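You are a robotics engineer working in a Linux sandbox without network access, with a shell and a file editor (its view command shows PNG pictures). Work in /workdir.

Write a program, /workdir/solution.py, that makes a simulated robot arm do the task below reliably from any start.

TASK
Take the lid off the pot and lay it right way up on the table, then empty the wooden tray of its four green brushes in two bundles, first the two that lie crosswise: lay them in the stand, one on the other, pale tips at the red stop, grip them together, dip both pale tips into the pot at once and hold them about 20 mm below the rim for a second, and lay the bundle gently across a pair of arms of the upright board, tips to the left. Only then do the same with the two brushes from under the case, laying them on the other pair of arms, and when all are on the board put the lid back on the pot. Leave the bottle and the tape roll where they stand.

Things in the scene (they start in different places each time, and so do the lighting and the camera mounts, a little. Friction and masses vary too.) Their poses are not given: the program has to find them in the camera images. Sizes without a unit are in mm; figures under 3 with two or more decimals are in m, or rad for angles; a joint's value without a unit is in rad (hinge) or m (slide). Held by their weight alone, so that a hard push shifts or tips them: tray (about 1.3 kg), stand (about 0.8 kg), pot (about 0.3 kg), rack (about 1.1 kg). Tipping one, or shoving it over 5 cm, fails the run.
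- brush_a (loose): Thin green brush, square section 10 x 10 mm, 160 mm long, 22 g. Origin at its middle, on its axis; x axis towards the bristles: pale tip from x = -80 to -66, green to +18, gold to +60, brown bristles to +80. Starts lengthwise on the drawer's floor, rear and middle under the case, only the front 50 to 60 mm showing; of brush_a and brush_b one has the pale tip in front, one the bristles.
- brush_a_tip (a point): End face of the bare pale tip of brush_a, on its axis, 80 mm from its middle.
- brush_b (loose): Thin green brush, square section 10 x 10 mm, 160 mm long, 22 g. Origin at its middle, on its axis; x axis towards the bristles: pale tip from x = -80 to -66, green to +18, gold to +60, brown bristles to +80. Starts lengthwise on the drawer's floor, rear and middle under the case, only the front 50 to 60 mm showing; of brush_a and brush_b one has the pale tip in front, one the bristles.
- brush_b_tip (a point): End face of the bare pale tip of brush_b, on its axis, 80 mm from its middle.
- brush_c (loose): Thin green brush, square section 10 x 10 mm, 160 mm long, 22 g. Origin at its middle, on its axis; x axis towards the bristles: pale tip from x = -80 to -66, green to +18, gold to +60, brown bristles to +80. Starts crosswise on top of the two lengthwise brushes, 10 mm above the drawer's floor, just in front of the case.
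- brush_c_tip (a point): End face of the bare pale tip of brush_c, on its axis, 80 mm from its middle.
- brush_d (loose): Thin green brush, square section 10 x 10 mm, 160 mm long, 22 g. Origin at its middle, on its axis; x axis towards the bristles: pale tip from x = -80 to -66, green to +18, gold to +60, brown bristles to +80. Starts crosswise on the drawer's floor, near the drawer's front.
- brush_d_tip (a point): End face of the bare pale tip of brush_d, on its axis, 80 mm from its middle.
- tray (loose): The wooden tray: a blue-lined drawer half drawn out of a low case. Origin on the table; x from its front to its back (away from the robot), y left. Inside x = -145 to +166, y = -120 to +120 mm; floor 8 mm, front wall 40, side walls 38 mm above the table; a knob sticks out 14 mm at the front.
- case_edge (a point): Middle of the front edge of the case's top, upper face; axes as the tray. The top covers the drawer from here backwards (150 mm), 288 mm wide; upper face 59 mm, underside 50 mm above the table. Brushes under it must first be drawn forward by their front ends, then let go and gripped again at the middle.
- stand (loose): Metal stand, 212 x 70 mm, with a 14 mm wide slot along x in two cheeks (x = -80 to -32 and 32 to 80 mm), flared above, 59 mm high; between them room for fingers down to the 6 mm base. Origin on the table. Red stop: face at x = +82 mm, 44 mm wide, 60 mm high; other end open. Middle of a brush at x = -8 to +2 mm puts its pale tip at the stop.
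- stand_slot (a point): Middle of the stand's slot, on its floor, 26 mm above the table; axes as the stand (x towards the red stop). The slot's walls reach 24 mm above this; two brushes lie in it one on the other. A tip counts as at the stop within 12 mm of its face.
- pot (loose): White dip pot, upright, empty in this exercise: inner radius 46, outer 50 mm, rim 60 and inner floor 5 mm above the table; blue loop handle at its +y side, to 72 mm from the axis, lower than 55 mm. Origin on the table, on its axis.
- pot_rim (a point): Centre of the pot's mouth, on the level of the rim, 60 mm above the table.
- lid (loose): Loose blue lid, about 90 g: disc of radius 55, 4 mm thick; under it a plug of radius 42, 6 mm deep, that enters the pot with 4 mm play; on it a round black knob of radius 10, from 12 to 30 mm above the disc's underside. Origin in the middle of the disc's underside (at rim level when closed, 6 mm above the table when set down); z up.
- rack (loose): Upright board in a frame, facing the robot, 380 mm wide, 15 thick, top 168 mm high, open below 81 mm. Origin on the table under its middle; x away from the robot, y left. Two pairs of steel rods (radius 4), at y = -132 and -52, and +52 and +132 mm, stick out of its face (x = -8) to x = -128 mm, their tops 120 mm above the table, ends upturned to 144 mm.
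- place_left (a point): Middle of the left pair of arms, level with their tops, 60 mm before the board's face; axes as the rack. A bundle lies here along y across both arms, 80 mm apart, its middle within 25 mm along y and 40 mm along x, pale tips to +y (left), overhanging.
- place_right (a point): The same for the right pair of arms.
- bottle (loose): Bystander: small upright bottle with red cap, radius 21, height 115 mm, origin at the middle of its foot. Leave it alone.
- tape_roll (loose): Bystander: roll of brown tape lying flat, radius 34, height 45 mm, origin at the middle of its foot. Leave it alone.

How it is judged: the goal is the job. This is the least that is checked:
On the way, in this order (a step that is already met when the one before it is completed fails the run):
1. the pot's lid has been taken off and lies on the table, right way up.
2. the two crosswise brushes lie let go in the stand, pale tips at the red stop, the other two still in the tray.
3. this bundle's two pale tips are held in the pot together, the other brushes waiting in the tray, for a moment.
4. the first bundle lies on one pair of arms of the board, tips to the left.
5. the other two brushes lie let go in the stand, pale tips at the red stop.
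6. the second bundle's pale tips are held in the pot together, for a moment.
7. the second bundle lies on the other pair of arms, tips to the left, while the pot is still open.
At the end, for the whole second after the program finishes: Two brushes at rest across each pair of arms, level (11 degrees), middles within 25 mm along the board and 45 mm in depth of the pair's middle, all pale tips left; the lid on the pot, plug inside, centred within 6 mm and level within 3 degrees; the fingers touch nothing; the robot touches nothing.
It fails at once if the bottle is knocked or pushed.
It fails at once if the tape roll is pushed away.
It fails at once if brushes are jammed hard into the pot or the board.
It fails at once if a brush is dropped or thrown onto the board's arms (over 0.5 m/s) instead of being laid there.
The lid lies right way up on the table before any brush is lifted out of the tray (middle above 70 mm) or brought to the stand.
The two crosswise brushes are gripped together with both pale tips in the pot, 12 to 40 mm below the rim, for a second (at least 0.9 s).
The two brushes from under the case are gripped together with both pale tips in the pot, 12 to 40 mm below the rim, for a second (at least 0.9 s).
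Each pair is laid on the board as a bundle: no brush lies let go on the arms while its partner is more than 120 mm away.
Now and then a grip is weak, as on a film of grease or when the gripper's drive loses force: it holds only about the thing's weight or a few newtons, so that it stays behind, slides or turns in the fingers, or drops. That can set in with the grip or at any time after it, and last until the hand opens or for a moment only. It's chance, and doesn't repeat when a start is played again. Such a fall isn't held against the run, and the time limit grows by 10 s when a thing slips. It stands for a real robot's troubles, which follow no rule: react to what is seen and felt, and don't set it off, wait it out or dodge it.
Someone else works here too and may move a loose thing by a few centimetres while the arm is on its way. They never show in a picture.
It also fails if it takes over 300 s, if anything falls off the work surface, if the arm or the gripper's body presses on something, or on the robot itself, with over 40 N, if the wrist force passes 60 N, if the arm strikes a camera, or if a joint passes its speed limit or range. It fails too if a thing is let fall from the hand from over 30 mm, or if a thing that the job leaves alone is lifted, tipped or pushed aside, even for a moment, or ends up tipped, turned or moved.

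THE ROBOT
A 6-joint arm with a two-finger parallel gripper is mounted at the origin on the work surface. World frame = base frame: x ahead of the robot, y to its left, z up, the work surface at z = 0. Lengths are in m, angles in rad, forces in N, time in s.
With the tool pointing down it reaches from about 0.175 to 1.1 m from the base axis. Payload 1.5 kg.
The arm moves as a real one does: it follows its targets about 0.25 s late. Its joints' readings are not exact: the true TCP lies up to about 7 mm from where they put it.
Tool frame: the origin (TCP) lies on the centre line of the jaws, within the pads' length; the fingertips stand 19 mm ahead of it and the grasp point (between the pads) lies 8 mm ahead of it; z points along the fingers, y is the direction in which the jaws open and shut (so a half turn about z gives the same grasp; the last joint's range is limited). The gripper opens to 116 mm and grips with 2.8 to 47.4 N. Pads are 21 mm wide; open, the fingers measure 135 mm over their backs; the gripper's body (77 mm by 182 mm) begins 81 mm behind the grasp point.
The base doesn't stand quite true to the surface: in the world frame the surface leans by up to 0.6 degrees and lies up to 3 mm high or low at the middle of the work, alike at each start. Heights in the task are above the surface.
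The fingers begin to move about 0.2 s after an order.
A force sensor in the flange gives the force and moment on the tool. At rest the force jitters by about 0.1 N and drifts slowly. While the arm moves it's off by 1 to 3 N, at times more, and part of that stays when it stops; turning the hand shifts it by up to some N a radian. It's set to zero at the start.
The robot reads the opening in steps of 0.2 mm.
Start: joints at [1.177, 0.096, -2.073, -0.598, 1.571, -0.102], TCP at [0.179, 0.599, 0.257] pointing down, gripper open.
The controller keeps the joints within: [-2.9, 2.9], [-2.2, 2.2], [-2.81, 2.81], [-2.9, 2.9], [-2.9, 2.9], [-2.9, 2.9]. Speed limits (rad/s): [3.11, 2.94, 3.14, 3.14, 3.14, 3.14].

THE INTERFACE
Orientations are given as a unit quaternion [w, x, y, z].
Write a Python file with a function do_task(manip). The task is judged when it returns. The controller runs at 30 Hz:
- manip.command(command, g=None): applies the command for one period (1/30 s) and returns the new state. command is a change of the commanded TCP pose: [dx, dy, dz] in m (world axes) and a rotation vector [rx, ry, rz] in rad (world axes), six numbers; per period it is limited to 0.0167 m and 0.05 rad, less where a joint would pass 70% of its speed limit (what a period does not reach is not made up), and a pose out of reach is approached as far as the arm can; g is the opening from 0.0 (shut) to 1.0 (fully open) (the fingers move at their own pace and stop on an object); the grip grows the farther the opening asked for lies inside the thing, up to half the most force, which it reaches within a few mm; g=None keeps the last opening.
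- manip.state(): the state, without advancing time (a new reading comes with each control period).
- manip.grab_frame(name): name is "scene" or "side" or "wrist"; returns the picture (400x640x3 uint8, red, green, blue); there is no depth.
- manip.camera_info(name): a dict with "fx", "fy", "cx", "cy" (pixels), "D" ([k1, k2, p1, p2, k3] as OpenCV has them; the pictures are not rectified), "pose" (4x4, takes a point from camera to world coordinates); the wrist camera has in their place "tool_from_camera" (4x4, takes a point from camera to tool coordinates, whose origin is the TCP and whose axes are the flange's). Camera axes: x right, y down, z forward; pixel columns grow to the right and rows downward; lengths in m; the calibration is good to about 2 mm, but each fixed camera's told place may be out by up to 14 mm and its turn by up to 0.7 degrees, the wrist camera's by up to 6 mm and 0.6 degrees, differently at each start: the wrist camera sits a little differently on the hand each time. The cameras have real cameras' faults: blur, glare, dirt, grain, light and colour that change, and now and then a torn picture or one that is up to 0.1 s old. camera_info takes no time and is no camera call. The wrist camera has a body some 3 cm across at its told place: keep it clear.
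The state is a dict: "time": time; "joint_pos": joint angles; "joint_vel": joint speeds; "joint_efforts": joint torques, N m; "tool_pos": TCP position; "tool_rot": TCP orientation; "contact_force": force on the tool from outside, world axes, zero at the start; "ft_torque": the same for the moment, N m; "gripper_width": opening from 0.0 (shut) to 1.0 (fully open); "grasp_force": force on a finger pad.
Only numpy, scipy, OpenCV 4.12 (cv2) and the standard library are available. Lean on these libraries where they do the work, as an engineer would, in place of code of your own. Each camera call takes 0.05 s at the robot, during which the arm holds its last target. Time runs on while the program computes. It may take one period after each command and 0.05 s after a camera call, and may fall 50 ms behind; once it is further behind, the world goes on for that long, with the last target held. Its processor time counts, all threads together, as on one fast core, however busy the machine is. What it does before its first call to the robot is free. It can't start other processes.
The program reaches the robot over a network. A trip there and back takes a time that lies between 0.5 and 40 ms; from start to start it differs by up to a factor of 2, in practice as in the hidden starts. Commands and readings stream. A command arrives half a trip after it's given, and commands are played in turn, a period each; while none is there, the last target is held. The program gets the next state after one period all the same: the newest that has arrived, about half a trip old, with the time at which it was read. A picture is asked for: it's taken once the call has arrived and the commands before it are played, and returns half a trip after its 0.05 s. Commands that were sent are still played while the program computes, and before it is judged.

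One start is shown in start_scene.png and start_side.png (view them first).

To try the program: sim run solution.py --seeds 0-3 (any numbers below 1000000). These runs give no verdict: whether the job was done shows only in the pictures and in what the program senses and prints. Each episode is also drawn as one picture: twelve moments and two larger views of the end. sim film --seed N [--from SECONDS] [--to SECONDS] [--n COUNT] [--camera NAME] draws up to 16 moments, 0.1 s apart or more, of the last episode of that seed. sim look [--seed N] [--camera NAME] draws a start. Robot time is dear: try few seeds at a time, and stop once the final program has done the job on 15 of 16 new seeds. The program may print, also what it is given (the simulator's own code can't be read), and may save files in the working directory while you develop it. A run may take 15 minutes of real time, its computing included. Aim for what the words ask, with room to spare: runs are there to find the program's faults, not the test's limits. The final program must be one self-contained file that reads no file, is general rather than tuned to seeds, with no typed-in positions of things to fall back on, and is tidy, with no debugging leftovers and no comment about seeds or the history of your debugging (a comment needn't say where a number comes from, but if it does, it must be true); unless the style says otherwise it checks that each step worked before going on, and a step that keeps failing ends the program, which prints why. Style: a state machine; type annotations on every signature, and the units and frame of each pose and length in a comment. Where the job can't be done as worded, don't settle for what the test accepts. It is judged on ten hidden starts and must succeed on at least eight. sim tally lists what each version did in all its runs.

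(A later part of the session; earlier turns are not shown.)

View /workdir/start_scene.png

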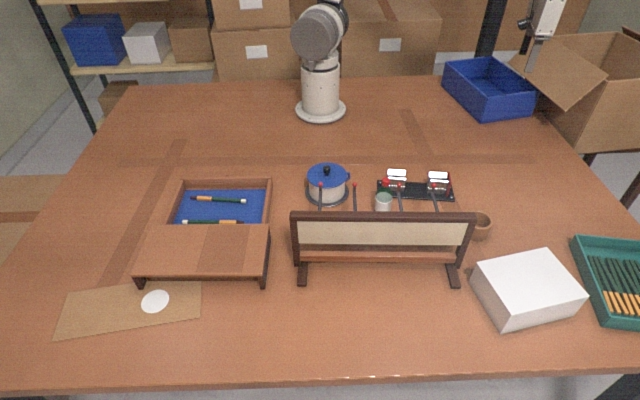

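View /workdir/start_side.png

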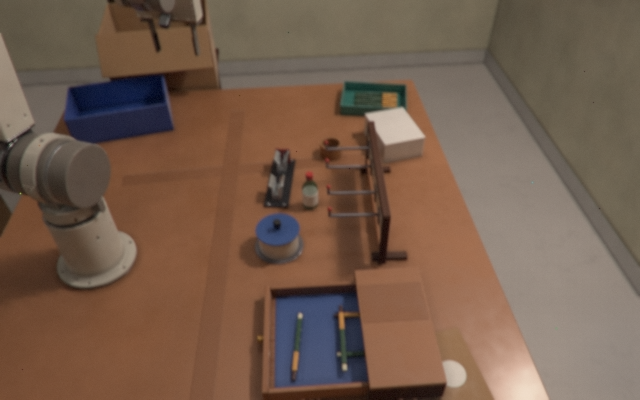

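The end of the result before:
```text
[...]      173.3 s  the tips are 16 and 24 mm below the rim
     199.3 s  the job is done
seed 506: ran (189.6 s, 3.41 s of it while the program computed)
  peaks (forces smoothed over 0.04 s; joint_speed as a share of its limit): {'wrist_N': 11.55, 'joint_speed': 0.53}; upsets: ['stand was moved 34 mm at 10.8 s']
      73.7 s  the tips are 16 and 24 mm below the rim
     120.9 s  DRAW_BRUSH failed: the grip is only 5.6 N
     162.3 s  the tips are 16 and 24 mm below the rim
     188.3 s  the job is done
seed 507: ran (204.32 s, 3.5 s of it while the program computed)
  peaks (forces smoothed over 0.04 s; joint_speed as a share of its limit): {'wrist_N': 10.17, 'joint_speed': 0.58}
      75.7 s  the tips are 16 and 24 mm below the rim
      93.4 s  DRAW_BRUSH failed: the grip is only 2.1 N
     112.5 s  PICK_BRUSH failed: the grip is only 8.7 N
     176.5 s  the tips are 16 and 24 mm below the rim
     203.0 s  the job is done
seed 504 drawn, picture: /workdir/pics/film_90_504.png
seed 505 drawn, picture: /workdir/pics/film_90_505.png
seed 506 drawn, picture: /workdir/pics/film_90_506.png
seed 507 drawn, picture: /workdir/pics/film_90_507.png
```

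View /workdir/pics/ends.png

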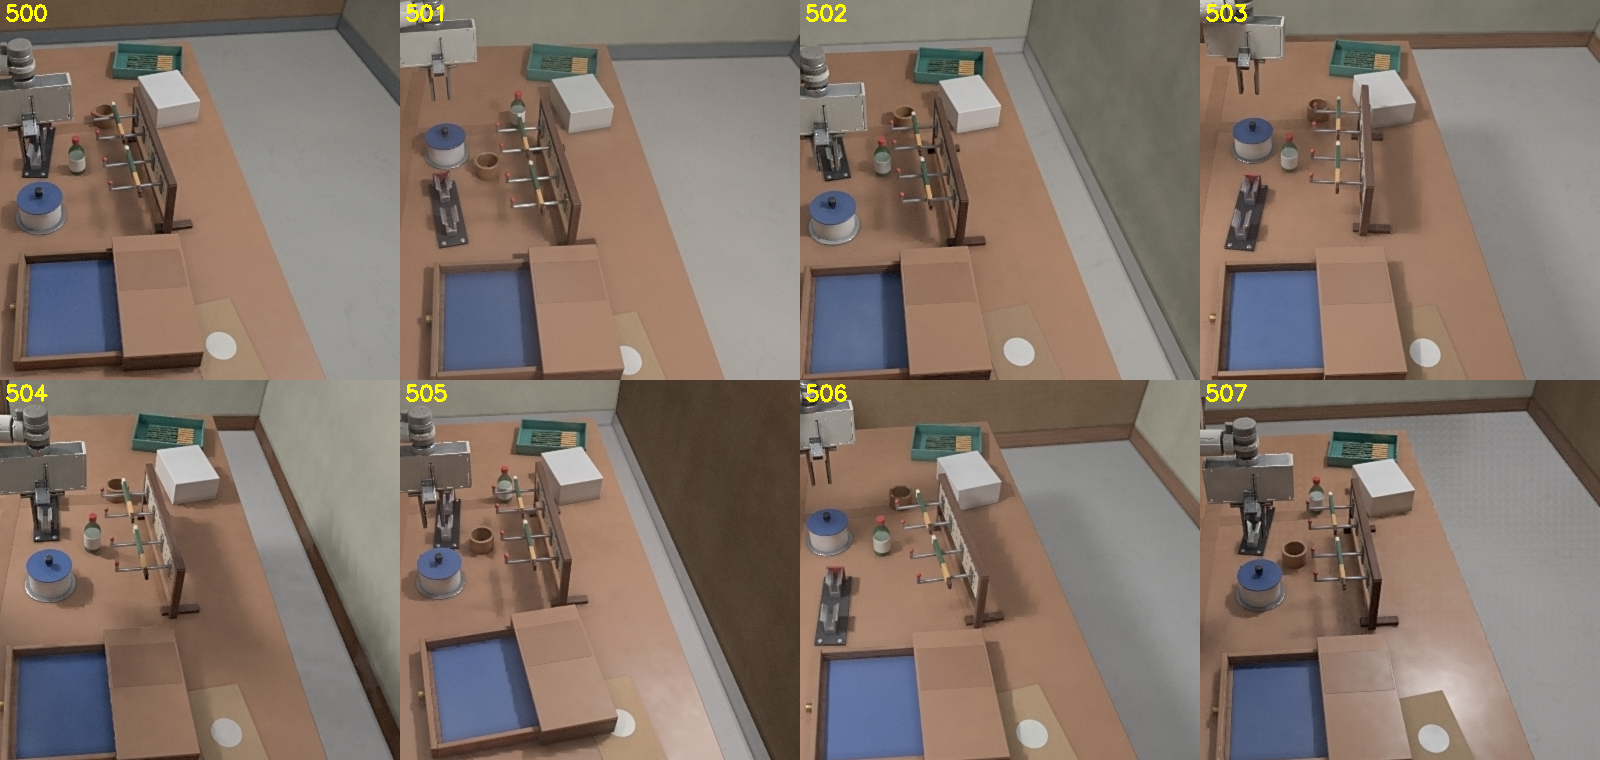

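```bash
cd /workdir && sed -n '1,60p;125,200p;385,480p' solution.py
```

```bash
cd /workdir && sed -n '1040,1420p' solution.py
```

```bash
cd /workdir && sed -n '1420,1790p' solution.py
```

```text
"""Bundle four brushes in pairs, dip each pair in the pot and lay it on the board.

A state machine (class Job) does the task with the wrist camera and the force sensor. Each
thing is found by matching a colour template in a top-down picture and then fitting its outline
to the picture's edges; it is measured again just before the hand goes to it.

Lengths are in m, angles in rad, forces in N and times in s, unless a comment says pixels.
A pose is a 4x4 matrix that takes points from a thing's own frame to the world (base) frame,
unless a comment names another frame. Things' own frames are those of the task description.
"""
from collections import Counter
from collections.abc import Callable, Sequence
from dataclasses import dataclass, field, replace
from enum import Enum, auto
from functools import cached_property, partial
from itertools import cycle, product
from typing import Any, TypeVar

import cv2
import numpy as np
from numpy.typing import ArrayLike, NDArray
from scipy.optimize import least_squares
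from scipy.spatial.transform import Rotation

Array = NDArray[np.floating]

# ---------------------------------------------------------------------------------------------
# Sizes (m), each in its thing's own frame
# ---------------------------------------------------------------------------------------------
FULL_OPENING = 0.116  # tool y, between the pads
FINGERTIP = 0.019  # tool z of the fingertips
FINGER_THICKNESS = 0.0095  # along tool y, pad included
PAD_HALF_WIDTH = 0.0105  # along tool x

BRUSH_HALF = 0.080  # half length; the pale tip is at -x
BRUSH_SIDE = 0.010  # along brush y and z
BRUSH_BODY = np.array(list(product((-0.083, 0.083), (-0.007, 0.007), (-0.015, 0.005))))  # box round a bundle
PALE_END, GREEN_END, GOLD_END = -0.066, 0.018, 0.060  # brush x where each colour ends

TRAY_FRONT, TRAY_SIDE, TRAY_FLOOR = -0.145, 0.120, 0.008  # inside x, inside |y|, z
CASE_EDGE, CASE_UNDER, CASE_TOP = 0.040, 0.050, 0.059  # tray x (seen in pictures), z, z

STAND_HALF_X, STAND_HALF_Y, STAND_BASE = 0.106, 0.035, 0.006  # stand |x|, |y|, z of the base plate
STOP_FACE, STOP_HALF_Y, STOP_TOP = 0.082, 0.022, 0.060  # stand x, |y|, z
SLOT_FLOOR = 0.026  # stand z

POT_INNER, POT_OUTER, POT_RIM = 0.046, 0.050, 0.060  # radii, pot z
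LID_RADIUS, LID_THICKNESS, LID_PLUG = 0.055, 0.004, 0.006  # radius, lid z, lid -z
KNOB_RADIUS, KNOB_TOP = 0.010, 0.030  # radius, lid z

ROD_Y = (-0.132, -0.052, 0.052, 0.132)  # rack y
ROD_TOP = 0.120  # rack z
BALL_X, BALL_Z = -0.128, 0.139  # rack x, z of the red balls on the rods' upturned ends
PLACES = ((-0.068, 0.092), (-0.068, -0.092))  # rack x, y of the left and the right pair of arms

BOTTLE_RADIUS, BOTTLE_TOP = 0.021, 0.115  # radius, bottle z
TAPE_RADIUS, TAPE_TOP = 0.034, 0.045  # radius, tape z


class GivingUp(Exception):

def ramp(values: Array, zero_at: float, one_at: float) -> Array:
    """Soft threshold from 0 to 1."""
    return np.clip((values - zero_at) / (one_at - zero_at), 0.0, 1.0)


# ---------------------------------------------------------------------------------------------
# Pictures
# ---------------------------------------------------------------------------------------------
TABLE_TINT = np.array([0.35, 0.0, -0.28], np.float32)  # log colour of the wood under white light


@dataclass
class View:
    """A rectified wrist picture and where it was taken."""

    image: NDArray[np.uint8]
    intrinsics: Array  # 3x3, pixels
    tool: Array  # pose of the tool (world, m)
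    mount: Array  # pose of the camera (tool frame, m)
    opening: float  # m between the pads
    hidden: tuple[Array, ...] = ()  # corners (world, m) of convex bodies to be left out of account

    @cached_property
    def camera(self) -> Array:
        """Pose of the camera (world, m)."""
        return self.tool @ self.mount

    @cached_property
    def cues(self) -> dict[str, Array]:
        """Per-pixel evidence for each colour, with the light's colour taken from the wood."""
        rgb = cv2.GaussianBlur(self.image.astype(np.float32), (0, 0), 0.7)
        some = rgb[:320:4, ::4].reshape(-1, 3)
        wood = some[(some[:, 0] > some[:, 1]) & (some[:, 1] > some[:, 2])]
        table = np.median(wood if len(wood) > 100 else some, axis=0)
        balanced = rgb * (np.exp(TABLE_TINT) / np.maximum(table, 1.0))
        r, g, b = cv2.split(cv2.log(balanced + 0.03))
        light = (r + g + b) / 3
        lit = ramp(light, -1.7, -1.2)
        blue = ramp(b - np.maximum(r, g), 0.08, 0.28)
        cool = ramp(b - r, -0.25, 0.25)  # blue, even where glare pales it; grey counts half
        bright = ramp(light - cv2.blur(light, (41, 41)), 0.02, 0.18)
        hue = np.clip(128 + 200 * cv2.merge([r - light, g - light, b - light]), 0, 255).astype(np.uint8)
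        oddness = np.linalg.norm(cv2.absdiff(hue, cv2.medianBlur(hue, 35)).astype(np.float32), axis=2)
        return {
            "blue": blue * lit,
            "cool": cool * lit,
            "bluish": (blue + cool) / 2 * lit,
            "thin": ramp(oddness, 6, 20) * (1 - blue),  # unlike its surroundings, even where glare pales them
            "green": ramp(g - (r + b) / 2, 0.0, 0.14) * ramp(r - g, 0.22, 0.05) * ramp(light, -2.3, -1.8),
            "red": ramp((r + b) / 2 - g, 0.10, 0.30) * ramp(r - g, 0.20, 0.35) * lit,
            "gold": ramp(g - b, 0.08, 0.28) * ramp(r - g, 0.50, 0.38) * ramp(r - g, -0.05, 0.08) * bright,
            "grey": ramp(b - r, -0.42, -0.15) * (1 - blue),
            "pale": ramp(b - r, -0.55, -0.35) * bright,
            "redness": r,
            "light": balanced.mean(axis=2),
            "colour": balanced,
        }

    @cached_property
    def clear(self) -> Array:
        """1 where the picture shows the scene, 0 behind the hand and the hidden bodies."""
        inner, outer = self.opening / 2 - 0.001, self.opening / 2 + FINGER_THICKNESS + 0.002  # tool |y|, m
        parts = [box_corners((0.0, 0.026), (-0.095, 0.095), (-0.110, -0.096))]  # tool frame, m
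        for side in (-1, 1):
            parts += [box_corners((-0.012, 0.012), (side * inner, side * outer), (-0.075, FINGERTIP + 0.001)),
                      box_corners((-0.016, 0.016), (side * inner, side * (inner + 0.040)), (-0.096, -0.073))]
        mask = np.ones(self.image.shape[:2], np.float32)
        for corners in [transform(self.tool, part) for part in parts] + list(self.hidden):
            pixels = np.clip(self.project(corners), -1e4, 1e4)
            cv2.fillConvexPoly(mask, cv2.convexHull(pixels.round().astype(np.int32)), 0.0)
        return mask

    def project(self, points: ArrayLike) -> Array:
        """Pixels of world points (m)."""
        rays = local(self.camera, points) @ self.intrinsics.T
JUNCTIONS = ((PALE_END, 1), (GREEN_END, -1), (GOLD_END, 1))  # brush x (m), and +1 where it gets darker with x


def yaw_range(middle: float, spread: float, step: float) -> Array:
    """Yaws (rad) up to `spread` degrees from `middle` (rad), `step` degrees apart."""
    return middle + np.radians(np.arange(-spread, spread + step / 2, step))


def slab(cue: str, height: float, box: tuple[float, float, float, float], width: float) -> list[Patch]:
    """Template of the box x0, x1, y0, y1 (thing's frame, m), with strips of `width` (m) along its borders."""
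    x0, x1, y0, y1 = box
    patches = [Patch(cue, height, rectangle(*box), 0.4)]
    for out, weight in ((width, -0.25), (-width, 0.15)):
        strips = [(x0 - out, x0, y0, y1), (x1, x1 + out, y0, y1), (x0, x1, y0 - out, y0), (x0, x1, y1, y1 + out)]
        patches += [Patch(cue, height, rectangle(*strip), weight) for strip in strips]
    return patches


def finger_outline(opening: float) -> list[Edge]:
    """The fingers' silhouette (tool frame, m) as the wrist camera sees it at this opening (m)."""
    edges = []
    for side in (-1, 1):
        y = side * opening / 2
        edges += [line("colour", (0.0106, y + side * 0.0091, 0.017), (0.0106, y + side * 0.0102, -0.035), 20),
                  line("colour", (0.0106, y + side * 0.008, FINGERTIP), (0.0106, y + side * 0.004, FINGERTIP), 6)]
        if opening > 0.06:
            y += side * 0.0003
            edges += [line("colour", (0.008, y, FINGERTIP), (-0.009, y, FINGERTIP), 10),
                      line("colour", (-0.0099, y, 0.017), (-0.0099, y, -0.020), 14)]
    return edges


def calibrate_mount(views: Sequence[View]) -> Array:
    """The camera's true pose (tool frame, m), from where the fingers show in its pictures."""
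    sights = [(replace(view, tool=np.eye(4)), finger_outline(view.opening)) for view in views]
    steps = np.arange(-0.008, 0.0081, 0.001)
    shifts = box_corners(steps, steps, steps)[:, None]  # tool frame, m
    votes = np.zeros(len(shifts))
    for view, outline in sights:
        colour = view.cues["colour"]
        slope = np.sqrt((cv2.Sobel(colour, -1, 1, 0) ** 2 + cv2.Sobel(colour, -1, 0, 1) ** 2).sum(axis=2)) / 8
        slope = cv2.GaussianBlur(np.minimum(slope, 0.08), (0, 0), 1.0)
        votes += sample(slope, view.project(np.concatenate([edge.points for edge in outline]) + shifts)).sum(axis=1)
    hand, share = fit(sights, make_pose(shifts[np.argmax(votes), 0]), [0.002] * 3 + [0.003, 0.003, 0.006],
                      (4, 2.5, 2.5), masked=False)
    if share.mean() < 0.55:
        raise Unseen("the fingers do not show clearly in the wrist picture")
    return np.linalg.inv(hand) @ views[0].mount


def spot_lid(views: Sequence[View], near: Array, reach: ArrayLike) -> Array:
    """Rough pose (world, m) of the lid, at the height of `near`."""
    template = [Patch("bluish", LID_THICKNESS, ring(0.020, LID_RADIUS - 0.004), 1.0),
                Patch("bluish", LID_THICKNESS, ring(LID_RADIUS + 0.003, LID_RADIUS + 0.015), -1.0)]
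    pose, score = match(views, template, near[:3, 3], reach, 0.0, 0.002).best()
    if score < 0.33:
        raise Unseen("the lid is not to be seen")
    return pose


def measure_lid(view: View, near: Array, reach: float) -> Array:
    """Pose (world, m) of the lid, taken as level."""
    slack = (0.01, 0.01, 0.03, 0, 0, 0)
    pose = spot_lid([view], near, reach)
    pose, _ = fit([(view, [hoop("bluish", LID_RADIUS, LID_THICKNESS)])], pose, slack, (20, 8, 3))
    pose, share = fit([(view, [hoop("colour", LID_RADIUS, LID_THICKNESS)])], pose, slack, (2.5, 2))
    if share[0] < 0.4:
        raise Unseen("the lid's edge does not fit")
    return pose


def under_knob(view: View, lid: Array) -> Array:
    """The lid's pose (world, m), shifted to lie under its knob if that clearly shows elsewhere, as when it leans."""
    template = [Patch("blue", KNOB_TOP - 0.006, circle(KNOB_RADIUS), -1.0),
                Patch("blue", KNOB_TOP - 0.006, ring(KNOB_RADIUS + 0.003, KNOB_RADIUS + 0.009), 1.0)]
    pose, score = match([view], template, lid[:3, 3], 0.018, 0.0, 0.001).best()
    return pose if score > 0.4 and gap(pose, lid) > 0.004 else lid


def measure_pot(view: View, near: Array, reach: float) -> Array:
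    """Pose (world, m) of the open pot, at the height of `near`."""
    template = [Patch("pale", POT_RIM, ring(POT_INNER, POT_OUTER), 1.0),
                Patch("pale", POT_RIM, ring(POT_OUTER + 0.002, POT_OUTER + 0.006), -0.5),
                Patch("grey", POT_RIM, circle(POT_OUTER), 0.5),
                Patch("grey", POT_RIM, ring(POT_OUTER + 0.003, POT_OUTER + 0.015), -0.3)]
    pose, score = match([view], template, near[:3, 3], reach, 0.0, 0.001).best()
    inner = hoop("light", POT_INNER, POT_RIM)
    outline = [hoop(cue, POT_OUTER, POT_RIM) for cue in ("light", "grey")] + [replace(inner, points=inner.points[::-1])]
    pose, share = fit([(view, outline)], pose, (0.003, 0.003, 0, 0, 0, 0), (4, 2.5, 2.5))
    if score < 0.2 or share.max() < 0.4:
        raise Unseen("the pot's rim does not fit")
    return pose


def spot_bottle(views: Sequence[View], near: Array, reach: ArrayLike) -> Array | None:
    """Rough pose (world, m) of the bottle, from its red cap; None if it does not show."""
```

```text
            light = cv2.GaussianBlur(np.log(view.cues["light"] + 0.1), (0, 0), 1.2)
            edges = ramp(cv2.morphologyEx(light, cv2.MORPH_GRADIENT, np.ones((5, 5))), 0.2, 0.4)
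            things = np.maximum(edges, view.cues["blue"] + view.cues["green"])
            busy += view.top_down(things * view.clear, corner, 0.0, cell, size)
            seen += view.top_down(view.clear, corner, 0.0, cell, size)
        busy = np.where(seen > 0.5, busy / np.maximum(seen, 0.5), 0.3).astype(np.float32)
        disc = cv2.getStructuringElement(cv2.MORPH_ELLIPSE, (2 * int(radius / cell) + 1,) * 2)
        points = Scores(busy, busy, np.r_[corner, 0.0], cell).positions().reshape(-1, 3)
        taken = (self.skyline(points, cell) > self.table.height(points.mean(axis=0)) + 0.001).reshape(busy.shape)
        cost = 10 * cv2.filter2D(busy, -1, disc / disc.sum()) + 10.0 * cv2.dilate(taken.astype(np.uint8), disc)
        cost = cost.ravel() + np.linalg.norm(points[:, :2] - wanted[:2, 3], axis=1)
        cost[np.linalg.norm(points, axis=1) < LEAST_REACH + overhang] = np.inf
        if cost.min() > 2.0:
            raise Failure("there is no free place on the table")
        return self.table.under(make_pose(points[np.argmin(cost)]))


# ---------------------------------------------------------------------------------------------
# The job
# ---------------------------------------------------------------------------------------------
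SURVEY = (tool_pose((0.33, 0.33, 0.36), 1.3), tool_pose((0.53, 0.18, 0.38), 0.0),
          tool_pose((0.53, -0.22, 0.38), 0.0))  # tool poses (world, m) whose pictures cover the work area
OVERVIEW_HEIGHT = 0.20  # world z (m) of the TCP for a picture of one whole thing
HOVER = 0.055  # m above a grasp or a resting place from which the last picture is taken
BRUSH_OPENING, KNOB_OPENING, LOOK_OPENING = 0.026, 0.050, 0.090  # m between the pads
BRUSH_DEPTH = 0.0005  # m that the fingertips pass a single brush's axis
STRAY_DEPTH, LEANING_DEPTH = -0.0005, 0.002  # the same for a stray brush that lies flat, and one that leans
BUNDLE_DEPTHS = (0.022, 0.016, 0.013)  # the same for the upper brush of a bundle, best first
DRAW_LIFT = 0.003  # m off the drawer's floor at which a brush is drawn out
OFF_MIDDLE = 0.016  # m from its middle within which a brush must be held for the stand and the arms
TIP_GAP = 0.003  # m left between the pale tips and the red stop
DIP_TILT = np.radians(40)  # of the bundle from the horizontal
DIP_DEPTH = 0.021  # m from the rim to the point between the two tips
MOST_FAILURES, MOST_FAILED_SEARCHES = 6, 2  # of one step with one bundle

Result = TypeVar("Result")


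class Step(Enum):
    """The states of the job."""

    SURVEY = auto()
    LID_OFF = auto()
    FIND_BRUSH = auto()
    DRAW_BRUSH = auto()
    PICK_BRUSH = auto()
    STOW = auto()
    CHECK_STAND = auto()
    GRIP_BUNDLE = auto()
    DIP = auto()
    HANG = auto()
    CHECK_RACK = auto()
    LID_ON = auto()
    RECOVER = auto()
    PUT_DOWN = auto()
    SEARCH_BRUSH = auto()
    SEARCH_LID = auto()
    DONE = auto()


@dataclass
class Load:
    """What the hand holds."""

    pose: Array  # tool frame, m; of a bundle, its upper brush
    brushes: int  # 0 for the lid
    has_slid: bool = False

    def corners(self) -> Array:
        """Corners of a convex body round the load (tool frame, m)."""
        return transform(self.pose, BRUSH_BODY if self.brushes else hoop("", LID_RADIUS + 0.002, 0.0).points)


@dataclass(frozen=True)
class Grasp:
    """How to grip a brush."""

    along: float = 0.0  # brush x, m
    depth: float = BRUSH_DEPTH  # m that the fingertips pass its axis
    flipped: bool = False  # the camera is on the side of the bristles, not of the pale tip
    opening: float = BRUSH_OPENING  # m, on the way down
    aside: float = 0.0  # brush y, m

    def on(self, brush: Array) -> Array:
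        """Tool pose (world, m) for the brush at this pose (world, m)."""
        return brush @ tool_pose((self.along, self.aside, FINGERTIP - self.depth), 0.0 if self.flipped else np.pi)


def overview(pose: Array, yaw: float, height: float = OVERVIEW_HEIGHT, aside: float = 0.0) -> Array:
    """Tool pose at world z = `height` (m) that shows `pose` (world) ahead of the fingers, or `aside` (m) of there."""
    return tool_pose(np.r_[pose[:2, 3], height], yaw) @ make_pose((-0.045, 0.020 + aside, 0))


class Job:
    """The state machine: each step's method does it, checks it and returns the next step."""

    def __init__(self, manip: Any) -> None:
        self.arm = Arm(manip)
        self.step = Step.SURVEY
        self.scene: Scene
        self.survey_views: list[View] = []
        self.load: Load | None = None
        self.brush = np.eye(4)  # pose (world, m) of the brush to be gripped next, or of its front end
        self.viewpoints = cycle((0.0, 0.03, -0.03))  # tool y (m) of looks into the drawer, to see round lens dirt
        self.has_drawn = False  # a brush should just have come out from under the case
        self.stacked = 0  # brushes that lie in the stand
        self.bundles_done = 0
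        self.strays = 0  # brushes that have been dropped or put aside
        self.stray_place = np.eye(4)  # pose (world, m) near which the last of them should lie
        self.failures: Counter[tuple[Step, int]] = Counter()  # by step and bundle
        self.failed: tuple[Step, Failure] = (Step.SURVEY, Failure())  # what RECOVER has to mend

    def run(self) -> None:
        """Go through the steps; one that keeps failing ends the job."""
        try:
            while self.step is not Step.DONE:
                self.step = self.attempt(self.step)
            self.say("the job is done")
        except GivingUp as reason:
            self.say(f"giving up: {reason}")

    def attempt(self, step: Step) -> Step:
        """Do one step and return the next."""
        self.say(step.name)
        try:
            return getattr(self, step.name.lower())()
        except Failure as failure:
            self.count_failure(step, str(failure))
            if step is not Step.RECOVER:
                self.failed = step, failure
            return Step.RECOVER

    def count_failure(self, step: Step, why: str) -> None:
        """Print why a step failed, and give up if it has done so too often."""
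        self.say(f"{step.name} failed: {why}")
        self.failures[step, self.bundles_done] += 1
        most = MOST_FAILED_SEARCHES if step in (Step.SEARCH_BRUSH, Step.SEARCH_LID) else MOST_FAILURES
        if self.failures[step, self.bundles_done] >= most:
            raise GivingUp(f"{step.name} has failed {most} times, the last time because {why}")

    def say(self, text: str) -> None:
        """Print with the robot's time."""
        print(f"{self.arm.state['time']:6.1f} s  {text}")

    # ----- motions and looks that the steps share -----

    def rise(self, height: float) -> None:
        """Go straight up to world z = `height` (m) if the TCP is lower."""
        if self.arm.target[2, 3] < height - 0.001:
            self.arm.move(raised(self.arm.target, height - self.arm.target[2, 3]), 0.3)

    def travel(self, goal: Array, opening: float | None = None) -> None:
        """Take the tool to `goal` (world, m) over the top of everything, setting the opening (m) on the way."""
        height = self.scene.carrying_height(self.arm.target, goal)
        self.rise(height)
        self.arm.move(raised(goal, max(height - goal[2, 3], 0.0)), opening=opening)
        if goal[2, 3] < height - 0.001:
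            self.arm.move(goal, 0.3)

    def examine(self, measure: Callable[[View], Result]) -> Result:
        """Look and measure; where glare, shade or dirt is in the way, try again from nearby with the hand turned."""
        start = self.arm.target
        for shift, turn in (((-0.020, 0.032, -0.040), 0.4), ((-0.015, -0.034, -0.050), -0.4)):  # tool frame, m; rad
            try:
                return measure(self.arm.look())
            except Unseen as failure:
                self.say(f"looking again: {failure}")
                self.arm.move(tool_pose(transform(start, shift), yaw_of(start) + turn, pitch_of(start)), 0.15)
        return measure(self.arm.look())

    def line_up(self, aim: Callable[[View], Array]) -> Array:
        """Hover over the tool pose (world, m) that `aim` makes of a view until it stays put; returns that pose."""
        hover = self.arm.target
        for _ in range(4):
            goal = self.examine(aim)
            before, hover = hover, raised(goal, HOVER)
            self.arm.move(hover, 0.15)
            if gap(hover, before) < 0.005 and abs(wrap(yaw_of(hover) - yaw_of(before))) < 0.07:
                return goal
        raise Failure("the thing does not stay where it is seen")

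    def take(self, grasp: Array, thing: Array, brushes: int, careful: float = 0.002) -> None:
        """Go down to `grasp`, feeling for the last `careful` (m), and grip what lies at `thing` (both world poses)."""
        self.arm.move(raised(grasp, careful), 0.12, force_limit=10.0)
        self.arm.settle()
        if self.arm.creep_down(grasp[2, 3], FINGER_CREEP, 0.003):
            self.arm.settle()
        self.arm.grip(BRUSH_SIDE if brushes else 2 * KNOB_RADIUS)
        self.load = Load(np.linalg.inv(raised(grasp, self.arm.pose[2, 3] - grasp[2, 3])) @ thing, brushes)

    def lift(self, height: float) -> None:
        """Lift the load by `height` (m); if the grip falters, put it back."""
        start = self.arm.target
        self.arm.move(raised(start, height), 0.11, force_limit=20.0)
        if self.arm.grip_has_faltered:
            self.lower_onto(start, 0.002, 0.0)
            self.stacked = 2 if self.load.brushes == 2 else self.stacked
            self.let_go()
            raise Failure("the grip has gone weak")

    def holding_at(self, place: Array) -> Array:
        """Tool pose (world, m) that puts the load at pose `place` (world, m)."""
        return place @ np.linalg.inv(self.load.pose)

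    def lower_onto(self, goal: Array, above: float = 0.006, below: float = 0.007) -> float:
        """Lower the load until it touches, from `above` to `below` (m) the tool pose `goal` (world, m).

        Returns how far (m) above the goal it has stopped.
        """
        if self.arm.grip_has_faltered or self.failures[self.step, self.bundles_done]:
            above += 0.008  # the load may have sunk in the pads, or the height been misjudged
        self.arm.move(raised(goal, above), 0.07, force_limit=7.0)
        self.arm.settle()
        self.arm.creep_down(goal[2, 3] - below, LOAD_CREEP, 0.0)
        return self.arm.pose[2, 3] - goal[2, 3]

    def let_go(self) -> None:
        """Open the fingers just clear of the load."""
        self.load = None
        self.arm.set_opening(self.arm.opening + 0.012)

    def check_load(self, view: View) -> View:
        """Measure the load in the fingers; returns the view with the load hidden."""
        load = self.load
        if load.brushes:
            pose = measure_held_brush(view, load.pose)
            if abs(pose[0, 3]) > OFF_MIDDLE:
                raise Slipped("the brush is held too far from its middle")
        else:
            pose = load.pose.copy()
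            pose[:3, 3] = local(view.tool, measure_lid(view, view.tool @ load.pose, 0.012)[:3, 3])
        load.has_slid |= bool(np.linalg.norm(pose[:3, 3] - load.pose[:3, 3]) > 0.005)
        load.pose = pose
        return replace(view, hidden=(transform(view.tool, load.corners()),))

    def find_pot(self, view: View) -> Array:
        """Pose (world, m) of the open pot, seen past the load."""
        return measure_pot(self.check_load(view), self.scene.pot, 0.06)

    def sideways(self) -> float:
        """Yaw (rad) of the tool that keeps its wide body parallel to the board, camera to the left."""
        return yaw_of(self.scene.rack) + np.pi / 2

    def in_slot(self, layer: int) -> Array:
        """Pose (world, m) of a brush in the stand with its tip at the stop; layer 0 is the lower one."""
        position = STOP_FACE - TIP_GAP - BRUSH_HALF, 0, SLOT_FLOOR + (layer + 0.5) * BRUSH_SIDE  # stand frame, m
        return self.scene.stand @ make_pose(position, np.pi)

    def on_arms(self, bundle: int) -> Array:
        """Pose (world, m) of the upper brush of a bundle on its pair of arms."""
        return self.scene.rack @ make_pose((*PLACES[bundle], ROD_TOP + 1.5 * BRUSH_SIDE), -np.pi / 2)

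    # ----- finding everything -----

    def survey(self) -> Step:
        """Look over the table, calibrate the camera's mount on the fingers and find everything."""
        views = []
        shift = make_pose((0, (0.0, 0.07, -0.07)[self.failures[Step.SURVEY, 0] % 3], 0))  # world, m; new on each try
        for pose, opening in zip(SURVEY, (FULL_OPENING, 0.0, FULL_OPENING)):
            self.arm.move(shift @ pose, opening=opening)
            views.append(self.arm.look())
        self.arm.mount = calibrate_mount(views)
        views = self.survey_views = [replace(view, mount=self.arm.mount) for view in views]
        centre = make_pose(WORK_CENTRE)
        lid = spot_lid(views, raised(centre, POT_RIM), WORK_REACH)
        self.scene = Scene(Table(), lid=lid, pot=raised(lid, -POT_RIM),
                           tray=spot_tray(views, centre, WORK_REACH, yaw_range(0, 40, 5)),
                           stand=spot_stand(views, centre, WORK_REACH),
                           rack=spot_rack(views, centre @ make_pose((-BALL_X, 0, 0)), WORK_REACH, yaw_range(0, 30, 2)),
                           bottle=spot_bottle(views, centre, WORK_REACH), tape=spot_tape(views, centre, WORK_REACH))
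        return Step.LID_OFF

    # ----- the lid -----

    def lid_step(self) -> Step:
        """The step in which the lid is to be moved next."""
        return Step.LID_ON if self.bundles_done else Step.LID_OFF

    def take_lid(self) -> None:
        """Grip the lid by its knob and lift it."""
        scene, yaw = self.scene, self.sideways()
        grasp_height = 0.013 + FINGERTIP  # lid z of the TCP, m

        def aim(view: View) -> Array:
            """Tool pose (world, m) on the knob."""
            scene.lid = measure_lid(view, scene.lid, 0.06)
            return tool_pose(transform(under_knob(view, scene.lid), (0, 0, grasp_height)), yaw)

        self.travel(tool_pose(transform(scene.lid, (0, 0, grasp_height + HOVER)), yaw), KNOB_OPENING)
        grasp = self.line_up(aim)
        if not scene.table.measured:
            scene.table.learn(scene.lid, POT_RIM)
            scene.pot = raised(scene.lid, -POT_RIM)
        self.take(grasp, make_pose(scene.lid[:3, 3], yaw), 0)
        self.lift(0.025)

    def lay_lid(self) -> None:
        """Lay the lid that is in the hand on a free part of the table, and see that it lies there."""
        scene = self.scene
        scene.lid = scene.pot
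        spot = scene.free_spot(self.survey_views, scene.pot, LID_RADIUS + 0.045, 0.025)
        place = make_pose(transform(spot, (0, 0, LID_PLUG)), yaw_of(self.arm.target))
        self.travel(raised(self.holding_at(place), 0.03))
        self.examine(self.check_load)
        self.lower_onto(self.holding_at(place))
        self.let_go()
        scene.lid = place
        self.arm.move(raised(self.arm.target, HOVER), 0.3)
        scene.lid = self.examine(lambda view: measure_lid(view, place, 0.03))
        if abs(scene.lid[2, 3] - place[2, 3]) > 0.007:
            raise Failure("the lid does not lie flat on the table")
        scene.table.learn(scene.lid, LID_PLUG)

    def lid_off(self) -> Step:
        """Take the lid off the pot and lay it on the table."""
        if self.load is None:
            self.take_lid()
        self.lay_lid()
        return Step.CHECK_STAND

    def lid_on(self) -> Step:
        """Put the lid back on the pot."""
        scene, yaw = self.scene, self.sideways()

        if self.load is None:
            self.take_lid()
        for _ in range(3):
            self.travel(tool_pose(np.r_[scene.pot[:2, 3], 0.17], yaw) @ make_pose((-0.085, 0, 0)))
            before, scene.pot = scene.pot, self.examine(self.find_pot)
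            if gap(before, scene.pot) < 0.012:
                break
        place = make_pose(transform(scene.pot, (0, 0, POT_RIM)), yaw)
        goal = self.holding_at(place)
        self.travel(raised(goal, 0.025))
        self.arm.settle()
        if self.lower_onto(goal, above=0.008) > 0.6 * LID_PLUG:
            raise Failure("the lid's plug stands on the rim")
        self.let_go()
        scene.lid = place
        self.arm.move(raised(self.arm.target, HOVER), 0.3)
        scene.lid = self.examine(lambda view: measure_lid(view, place, 0.03))
        if gap(scene.lid, place) > 0.006 or abs(scene.lid[2, 3] - place[2, 3]) > 0.004:
            raise Failure("the lid does not sit on the pot")
        self.rise(OVERVIEW_HEIGHT)
        self.arm.settle()
        return Step.DONE

    # ----- from the tray to the stand -----

    def find_brush(self) -> Step:
        """Look into the drawer and choose the next brush."""
        if self.strays:
            return Step.SEARCH_BRUSH
        scene = self.scene
        on_floor = TRAY_FLOOR + BRUSH_SIDE / 2  # tray z of a brush's axis, m
        drawer = make_pose(((TRAY_FRONT + CASE_EDGE) / 2, 0, on_floor))  # middle of its open part (tray frame, m)

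        def choose(view: View) -> Step:
            """Take the topmost free brush, or else one that has to be drawn out first."""
            scene.tray = measure_tray(view, scene.table.under(scene.tray))
            rough = spot_brushes([view], raised(scene.tray @ drawer, 0.003), (0.10, 0.12), yaw_range(0, 180, 4))
            fits = [better_way_round(partial(fit_brush, [view], slack=level_slack(0.008)), pose) for pose in rough]
            free = [pose for pose, likeness in fits if likeness > BRUSH_LIKENESS and scene.is_free_in_drawer(pose)]
            if free:
                *scene.brushes, self.brush = sorted(free, key=lambda pose: pose[2, 3])
                for pose in free:
                    layer = np.clip(round((pose[2, 3] - scene.tray[2, 3] - on_floor) / BRUSH_SIDE), 0, 1)
                    scene.table.learn(pose, on_floor + layer * BRUSH_SIDE)
                return Step.PICK_BRUSH
            end = spot_front_end(view, scene.tray @ drawer, (0.075, 0.10), yaw_range(yaw_of(scene.tray), 14, 2))
            if end is None or self.bundles_done == 0:
                raise Unseen("no brush to take is seen in the drawer")
            self.brush = end
            return Step.DRAW_BRUSH

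        self.travel(overview(scene.tray @ drawer, yaw_of(scene.tray), 0.22, next(self.viewpoints)), LOOK_OPENING)
        has_drawn, self.has_drawn = self.has_drawn, False
        step = self.examine(choose)
        if has_drawn and step is Step.DRAW_BRUSH:
            self.count_failure(step, "no brush is seen to have come out from under the case")
        return step
```

```text
        return step

    def draw_brush(self) -> Step:
        """Draw a brush by its front end out from under the case, and let it go."""
        scene = self.scene

        def grasp() -> Array:
            """Tool pose (world, m) on the front end, clear of the case."""
            showing = CASE_EDGE - local(scene.tray, self.brush[:3, 3])[0]  # m of the brush in front of the case
            return Grasp(along=min(0.022, showing - PAD_HALF_WIDTH - 0.012), flipped=True).on(self.brush)

        def aim(view: View) -> Array:
            """The grasp (world, m) after finding the front end again."""
            end = spot_front_end(view, self.brush, (0.024, 0.012), yaw_range(yaw_of(self.brush), 4, 1))
            if end is None:
                raise Unseen("the brush's front end is not where it was")
            self.brush = end
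            return grasp()

        self.travel(raised(grasp(), HOVER), BRUSH_OPENING)
        self.take(self.line_up(aim), self.brush, 1)
        _, y, z = local(scene.tray, self.brush[:3, 3])  # tray frame, m
        drawn = scene.tray @ make_pose(((TRAY_FRONT + CASE_EDGE) / 2 - BRUSH_HALF, y, z + DRAW_LIFT))
        self.arm.move(raised(self.arm.target, DRAW_LIFT))
        self.arm.wait(0.3)
        self.arm.move(self.holding_at(drawn), 0.1, force_limit=4.0)  # so little, lest a snag drag the tray along
        self.arm.settle()
        self.let_go()
        self.has_drawn = True
        return Step.FIND_BRUSH

    def plan_grasp(self, brush: Array) -> Grasp | None:
        """The grasp nearest to the middle of the brush at this pose (world, m) for which the hand has room."""
        def turning(flipped: bool) -> float:
            """How far (rad) the wrist turns to the brush and on to the stand, plus a charge for flipping."""
            here, there = (wrist_turn(Grasp(flipped=flipped).on(pose)) for pose in (brush, self.in_slot(0)))
            return abs(here - wrist_turn(self.arm.target)) + abs(there - here) + 0.8 * flipped

        depth = BRUSH_DEPTH if not self.strays else LEANING_DEPTH if abs(pitch_of(brush)) > 0.2 else STRAY_DEPTH
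        for along, flipped, (opening, aside) in product(
                sorted(np.arange(-14, 15) * 0.005, key=abs), sorted((False, True), key=turning),
                ((BRUSH_OPENING, 0.0), (0.018, 0.0), (0.018, 0.0025), (0.018, -0.0025))):
            grasp = Grasp(along, depth, flipped, opening, aside)
            tool = grasp.on(brush)
            if (abs(wrist_turn(tool)) < WRIST_RANGE - 0.1 and np.linalg.norm(tool[:3, 3]) > LEAST_REACH
                    and self.scene.headroom(tool, opening) > -0.002):
                return grasp
        return None

    def pick_brush(self) -> Step:
        """Grip the chosen brush, at its middle if there is room, and lift it."""
        grasp = self.plan_grasp(self.brush)
        if grasp is None:
            raise Failure("there is no room to grip the brush")

        def aim(view: View) -> Array:
            """Tool pose (world, m) on the brush."""
            self.brush = measure_brush(view, self.brush)
            return grasp.on(self.brush)

        self.travel(raised(grasp.on(self.brush), HOVER), grasp.opening)
        self.take(self.line_up(aim), self.brush, 1, careful=0.010 if self.strays else 0.002)
        self.load.pose[1, 3] = 0.0  # the pads have centred it
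        self.scene.brushes = []
        self.lift(HOVER)
        self.strays = max(self.strays - 1, 0)
        return Step.STOW if abs(grasp.along) < OFF_MIDDLE - 0.004 else Step.PUT_DOWN

    def stow(self) -> Step:
        """Lay the load in the stand, pale tips at the stop."""
        scene = self.scene
        layer = self.stacked + self.load.brushes - 1

        def aim(view: View) -> Array:
            """Tool pose (world, m) with the load in the slot."""
            scene.stand = measure_stand(self.check_load(view), scene.table.under(scene.stand), 0.0)
            return self.holding_at(self.in_slot(layer))

        self.travel(raised(self.holding_at(self.in_slot(layer)), HOVER))
        self.lower_onto(self.line_up(aim))
        self.let_go()
        self.stacked = layer + 1
        return Step.CHECK_STAND

    def check_stand(self) -> Step:
        """See how the upper brush lies in the stand; its height tells how many there are."""
        scene = self.scene

        def upper_brush(view: View) -> Array | None:
            """Its pose (world, m); None if the stand is empty, as it should be."""
            scene.stand = facing_stop(view, measure_stand(view, scene.table.under(scene.stand), 0.003))
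            between = raised(self.in_slot(0), BRUSH_SIDE / 2)
            yaws = np.r_[yaw_range(yaw_of(between), 4, 2), yaw_range(yaw_of(scene.stand), 4, 2)]
            for rough in [self.in_slot(max(self.stacked - 1, 0))] + spot_brushes([view], between, 0.06, yaws):
                pose, likeness = fit_brush([view], rough, level_slack(0.008))
                if likeness > BRUSH_LIKENESS and abs(local(scene.stand, pose[:3, 3])[1]) < 0.008:
                    return pose
            if self.stacked:
                raise Unseen("no brush is seen in the stand")
            return None

        self.travel(overview(scene.stand @ make_pose((0.04, 0, 0)), yaw_of(scene.stand)), LOOK_OPENING)
        brush = self.examine(upper_brush)
        scene.table.learn(scene.stand, 0.0)
        if brush is None:
            return Step.FIND_BRUSH
        tip_x, _, z = local(scene.stand, transform(brush, (-BRUSH_HALF, 0, 0)))  # stand frame, m
        layer = (z - SLOT_FLOOR) / BRUSH_SIDE - 0.5
        count = self.stacked if self.stacked and abs(layer + 1 - self.stacked) < 0.7 else max(round(layer), 0) + 1
        if count > 2 or abs(tip_x - STOP_FACE + TIP_GAP) > 0.007:
            self.count_failure(Step.STOW, "the upper brush lies wrongly in the stand")
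            self.brush, self.stacked = brush, min(count, max(self.stacked, 1)) - 1
            self.strays, self.stray_place = max(self.strays, 1), brush
            return Step.PICK_BRUSH
        self.strays = max(self.strays - (count - self.stacked), 0)
        self.stacked = count
        self.brush = brush
        return Step.GRIP_BUNDLE if count == 2 else Step.FIND_BRUSH

    # ----- from the stand through the pot to the board -----

    def grip_bundle(self) -> Step:
        """Grip both brushes in the stand and lift them out."""
        scene = self.scene
        upper_x = local(scene.stand, self.brush[:3, 3])[0]  # stand frame, m

        def upper() -> Array:
            """Pose (world, m) of the upper brush."""
            return scene.stand @ make_pose((upper_x, 0, SLOT_FLOOR + 1.5 * BRUSH_SIDE), np.pi)

        def grasp() -> Array:
            """Tool pose (world, m) on the bundle, deep and at its middle unless the hand's body lacks room there."""
            grasps = [Grasp(along, depth).on(upper()) for along, depth in product((0.0, 0.009, -0.009), BUNDLE_DEPTHS)]
            return max(grasps, key=lambda pose: min(scene.headroom(pose, BRUSH_OPENING, 0.004), 0.006))

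        def aim(view: View) -> Array:
            """The grasp (world, m) after measuring the stand again."""
            scene.stand = measure_stand(view, scene.stand, 0.0)
            return grasp()

        def see_both_lifted(view: View) -> None:
            """Note it if the lower brush has stayed behind."""
            left = brush_likeness(self.check_load(view), self.in_slot(0)[None])[0]
            if left > BRUSH_LIKENESS:
                self.load.brushes, self.stacked = 1, 1

        self.travel(raised(grasp(), HOVER), BRUSH_OPENING)
        self.take(self.line_up(aim), upper(), 2, careful=0.0)
        self.stacked = 0
        self.lift(HOVER)
        self.arm.move(overview(scene.stand, yaw_of(self.arm.target), aside=0.03), 0.2)
        self.examine(see_both_lifted)
        if self.load.brushes < 2 or self.load.has_slid or self.arm.grip_has_faltered:
            self.count_failure(Step.GRIP_BUNDLE, "the bundle is not held well")
            return Step.STOW
        return Step.DIP

    def dip(self) -> Step:
        """Hold both pale tips in the pot."""
        scene, yaw = self.scene, self.sideways()

        def dipping() -> Array:
            """Tool pose (world, m) with the tips a little past the pot's axis, turned off the board if it is close."""
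            tips = make_pose((0.014, 0, POT_RIM - DIP_DEPTH), np.pi, -DIP_TILT)  # pot frame, m
            upper = tips @ make_pose((BRUSH_HALF, 0, BRUSH_SIDE / 2))  # the upper brush (pot frame, m)
            poses = [self.holding_at(make_pose(scene.pot[:3, 3], yaw + turn) @ upper) for turn in (0, 0.25, 0.5, -0.25)]
            return max(poses, key=lambda pose: min(scene.headroom(pose, BRUSH_SIDE, 0.012), 0.004))

        self.travel(overview(scene.pot, yaw, 0.18, aside=0.03))
        scene.pot = self.examine(self.find_pot)
        if self.load.has_slid or self.arm.grip_has_faltered:
            self.count_failure(Step.DIP, "the bundle is not held well")
            return Step.STOW
        self.arm.move(raised(dipping(), 0.045), 0.2)
        scene.pot = self.examine(self.find_pot)
        goal = dipping()
        self.arm.move(raised(goal, 0.045), 0.1)
        self.arm.move(goal, 0.08, force_limit=5.0)
        self.arm.settle()
        self.arm.wait(0.8)
        view = self.arm.look()
        self.check_load(view)
        ends = transform(view.tool @ self.load.pose, [(-BRUSH_HALF, 0, 0), (-BRUSH_HALF, 0, -BRUSH_SIDE)])  # world, m
        depths = POT_RIM - local(scene.pot, ends)[:, 2]  # below the rim, m
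        self.say(f"the tips are {depths[0] * 1000:.0f} and {depths[1] * 1000:.0f} mm below the rim")
        self.arm.move(raised(self.arm.target, 0.05), 0.12)
        self.arm.move(tool_pose(np.r_[self.arm.target[:2, 3], OVERVIEW_HEIGHT], yaw), 0.2)
        if depths.min() < 0.013 or depths.max() > 0.036:
            raise Failure("the tips were not at the right depth")
        return Step.HANG

    def hang(self) -> Step:
        """Lay the bundle across its pair of arms."""
        scene = self.scene

        def aim(view: View) -> Array:
            """Tool pose (world, m) with the bundle on its arms."""
            scene.rack = measure_rack(self.check_load(view), scene.table.under(scene.rack))
            return self.holding_at(self.on_arms(self.bundles_done))

        self.travel(raised(self.holding_at(self.on_arms(self.bundles_done)), HOVER))
        if self.lower_onto(self.line_up(aim)) < -0.0055 and self.arm.grip_is_firm:
            self.count_failure(Step.HANG, "the bundle does not meet the arms where two brushes would")
            return Step.STOW
        self.let_go()
        self.arm.move(raised(self.arm.target, 0.03), 0.1)
        return Step.CHECK_RACK

    def check_rack(self) -> Step:
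        """See that the bundle lies on its arms."""
        place = self.on_arms(self.bundles_done)

        def see_bundle(view: View) -> None:
            """Fail unless two brushes show there, or one at the height of an upper brush."""
            rough = spot_brushes([view], place, 0.04, yaw_range(yaw_of(place), 16, 4))
            fits = [fit_brush([view], pose, level_slack(0.008)) for pose in rough]
            offsets = [local(place, pose[:3, 3]) for pose, likeness in fits if likeness > BRUSH_LIKENESS]
            offsets = [offset for offset in offsets if (np.abs(offset) < (0.022, 0.040, 0.016)).all()]
            if not offsets or (len(offsets) == 1 and offsets[0][2] < -0.7 * BRUSH_SIDE):
                raise Unseen("two brushes are not seen on the arms")

        self.travel(overview(place, yaw_of(self.arm.target), 0.28), LOOK_OPENING)
        self.examine(see_bundle)
        self.bundles_done += 1
        return Step.LID_ON if self.bundles_done == 2 else Step.FIND_BRUSH

    # ----- when something has gone wrong -----

    def recover(self) -> Step:
        """Get the hand clear and decide where to take up the job again."""
        step, failure = self.failed
        arm, load = self.arm, self.load
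        if step is Step.SURVEY:
            return step
        if load is not None and (arm.gripped_width is None or step is Step.DRAW_BRUSH):
            self.load = None
            if not load.brushes:
                self.scene.lid = arm.pose
            elif step is not Step.DRAW_BRUSH:
                self.stray_place = arm.pose
                self.strays = max(self.strays, 1) if step is Step.PICK_BRUSH else self.strays + load.brushes
        if self.load is None:
            arm.set_opening(max(arm.opening + 0.004, 0.018) if arm.opening < 0.04 else arm.opening)
        if arm.target[2, 3] < OVERVIEW_HEIGHT:
            arm.move(raised(arm.target, HOVER), 0.12, force_limit=np.inf)
        arm.move(tool_pose(arm.target[:3, 3], yaw_of(arm.target)))
        if step in (Step.LID_OFF, Step.LID_ON, Step.SEARCH_LID):
            return Step.SEARCH_LID if self.load is None else self.lid_step()
        if self.load is None:
            return self.resume_empty_handed(step)
        if step is Step.PICK_BRUSH:
            self.strays = max(self.strays - 1, 0)
            return Step.PUT_DOWN
        if isinstance(failure, Slipped):
            return Step.PUT_DOWN
        return Step.STOW if step is Step.GRIP_BUNDLE else step

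    def resume_empty_handed(self, failed: Step) -> Step:
        """Note which brushes are unaccounted for after a failed step, and choose where to look first."""
        scene, arms = self.scene, self.on_arms(self.bundles_done)
        if failed is Step.HANG and gap(self.stray_place, arms) < 0.05:
            self.strays = 0
            return Step.CHECK_RACK
        if failed is Step.FIND_BRUSH:
            self.strays, self.stray_place = 1, scene.tray
        elif failed is Step.SEARCH_BRUSH:
            self.strays = 0
        elif failed is Step.CHECK_RACK:
            self.strays, self.stray_place = 2, arms
        elif failed is Step.CHECK_STAND:
            self.strays, self.stray_place, self.stacked = self.strays + self.stacked, scene.stand, 0
            return Step.CHECK_STAND if not self.strays else Step.SEARCH_BRUSH
        near_stand = self.strays and gap(self.stray_place, scene.stand) < 0.12
        return Step.CHECK_STAND if near_stand or failed is Step.GRIP_BUNDLE else Step.FIND_BRUSH

    def put_down(self) -> Step:
        """Lay brushes that are held askew on the table, which levels them, to grip them afresh."""
        scene, load = self.scene, self.load
        self.rise(OVERVIEW_HEIGHT + 0.05)
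        spot = scene.free_spot(self.survey_views, self.arm.target, BRUSH_HALF + 0.03, 0.02 + abs(load.pose[0, 3]))
        yaw = yaw_of(self.arm.target @ load.pose)
        goal = self.holding_at(make_pose(transform(spot, (0, 0, (load.brushes - 0.5) * BRUSH_SIDE)), yaw))
        if abs(wrist_turn(goal)) > WRIST_RANGE:
            goal = tool_pose(goal[:3, 3], 0.0)
        self.arm.move(raised(goal, self.arm.target[2, 3] - goal[2, 3]))
        self.arm.move(raised(goal, 0.12), 0.2)
        self.arm.settle()
        try:
            self.arm.move(raised(goal, 0.006), 0.04, force_limit=14.0)
            self.arm.settle()
            self.arm.creep_down(goal[2, 3], FINGER_CREEP, 0.001)
        except Dropped:
            raise
        except Failure as failure:
            self.say(f"letting go early: {failure}")
        self.let_go()
        self.strays, self.stray_place = self.strays + load.brushes, spot
        return Step.SEARCH_BRUSH

    def middle_of(self, view: View, above: float) -> Array:
        """Pose (world, m) about in the middle of a view from high up, `above` (m) the table."""
        return self.scene.table.under(view.camera @ make_pose((0, 0, 0.45)), above)

    def search_brush(self) -> Step:
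        """Find a stray brush, first near where it was lost."""
        scene = self.scene

        def look() -> View:
            """A view without the brushes that are where they belong."""
            settled = [transform(self.on_arms(bundle), 1.2 * BRUSH_BODY) for bundle in range(self.bundles_done)]
            settled += [transform(self.in_slot(layer), BRUSH_BODY) for layer in range(self.stacked)]
            return replace(self.arm.look(), hidden=tuple(settled))

        def inspect(rough: Array) -> list[Array]:
            """Poses (world, m) of the brushes round a rough pose (world, m), from two views."""
            yaw = yaw_of(rough) + np.pi * (abs(wrist_turn(rough)) > np.pi / 2)
            self.travel(overview(rough, yaw, 0.24, aside=-0.01), LOOK_OPENING)
            views = [look()]
            self.arm.move(self.arm.target @ make_pose((0, 0.07, 0)), 0.2)
            views.append(look())
            table, found = scene.table.height(rough[:3, 3]), []
            for height in (0.010, 0.060, 0.125):
                for start in spot_brushes(views[:1], scene.table.under(rough, height), 0.08, yaw_range(0, 180, 4)):
                    pose, likeness = better_way_round(partial(measure_fallen_brush, views, table=table), start)
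                    is_new = all(np.linalg.norm((pose - other)[:3, 3]) > 0.006 for other in found)
                    if is_new and likeness > BRUSH_LIKENESS:
                        found.append(pose)
                if found:
                    break
            return found

        nearness = partial(gap, self.stray_place)
        inspected: list[Array] = []
        for pose in (overview(self.stray_place, 0.0, 0.32), *sorted(SURVEY, key=nearness)):
            self.travel(pose, FULL_OPENING)
            view = look()
            seen = spot_brushes([view], self.middle_of(view, 0.025), 0.3, yaw_range(0, 180, 4))
            seen = [rough for rough in seen if not scene.is_under_case(rough) and gap(rough, np.eye(4)) < 0.85]
            for rough in sorted(seen, key=nearness)[:3]:
                if any(gap(rough, other) < 0.03 for other in inspected):
                    continue
                inspected.append(rough)
                found = sorted(inspect(rough), key=lambda brush: -brush[2, 3])
                for brush in found:
                    scene.brushes = [other for other in found if other is not brush]
                    if not scene.is_under_case(brush) and self.plan_grasp(brush) is not None:
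                        self.brush = brush
                        return Step.PICK_BRUSH
        raise Failure("no stray brush is seen that could be gripped")

    def search_lid(self) -> Step:
        """Find the lid, first near where it was lost."""
        scene = self.scene
        for pose in (overview(scene.lid, self.sideways(), 0.32), *SURVEY):
            self.travel(pose, FULL_OPENING)
            view = self.arm.look()
            try:
                scene.lid = measure_lid(view, self.middle_of(view, 0.03), 0.3)
            except Unseen:
                continue
            return self.lid_step()
        raise Failure("the lid is not to be seen")


def do_task(manip: Any) -> None:
    """Entry point."""
    Job(manip).run()
```

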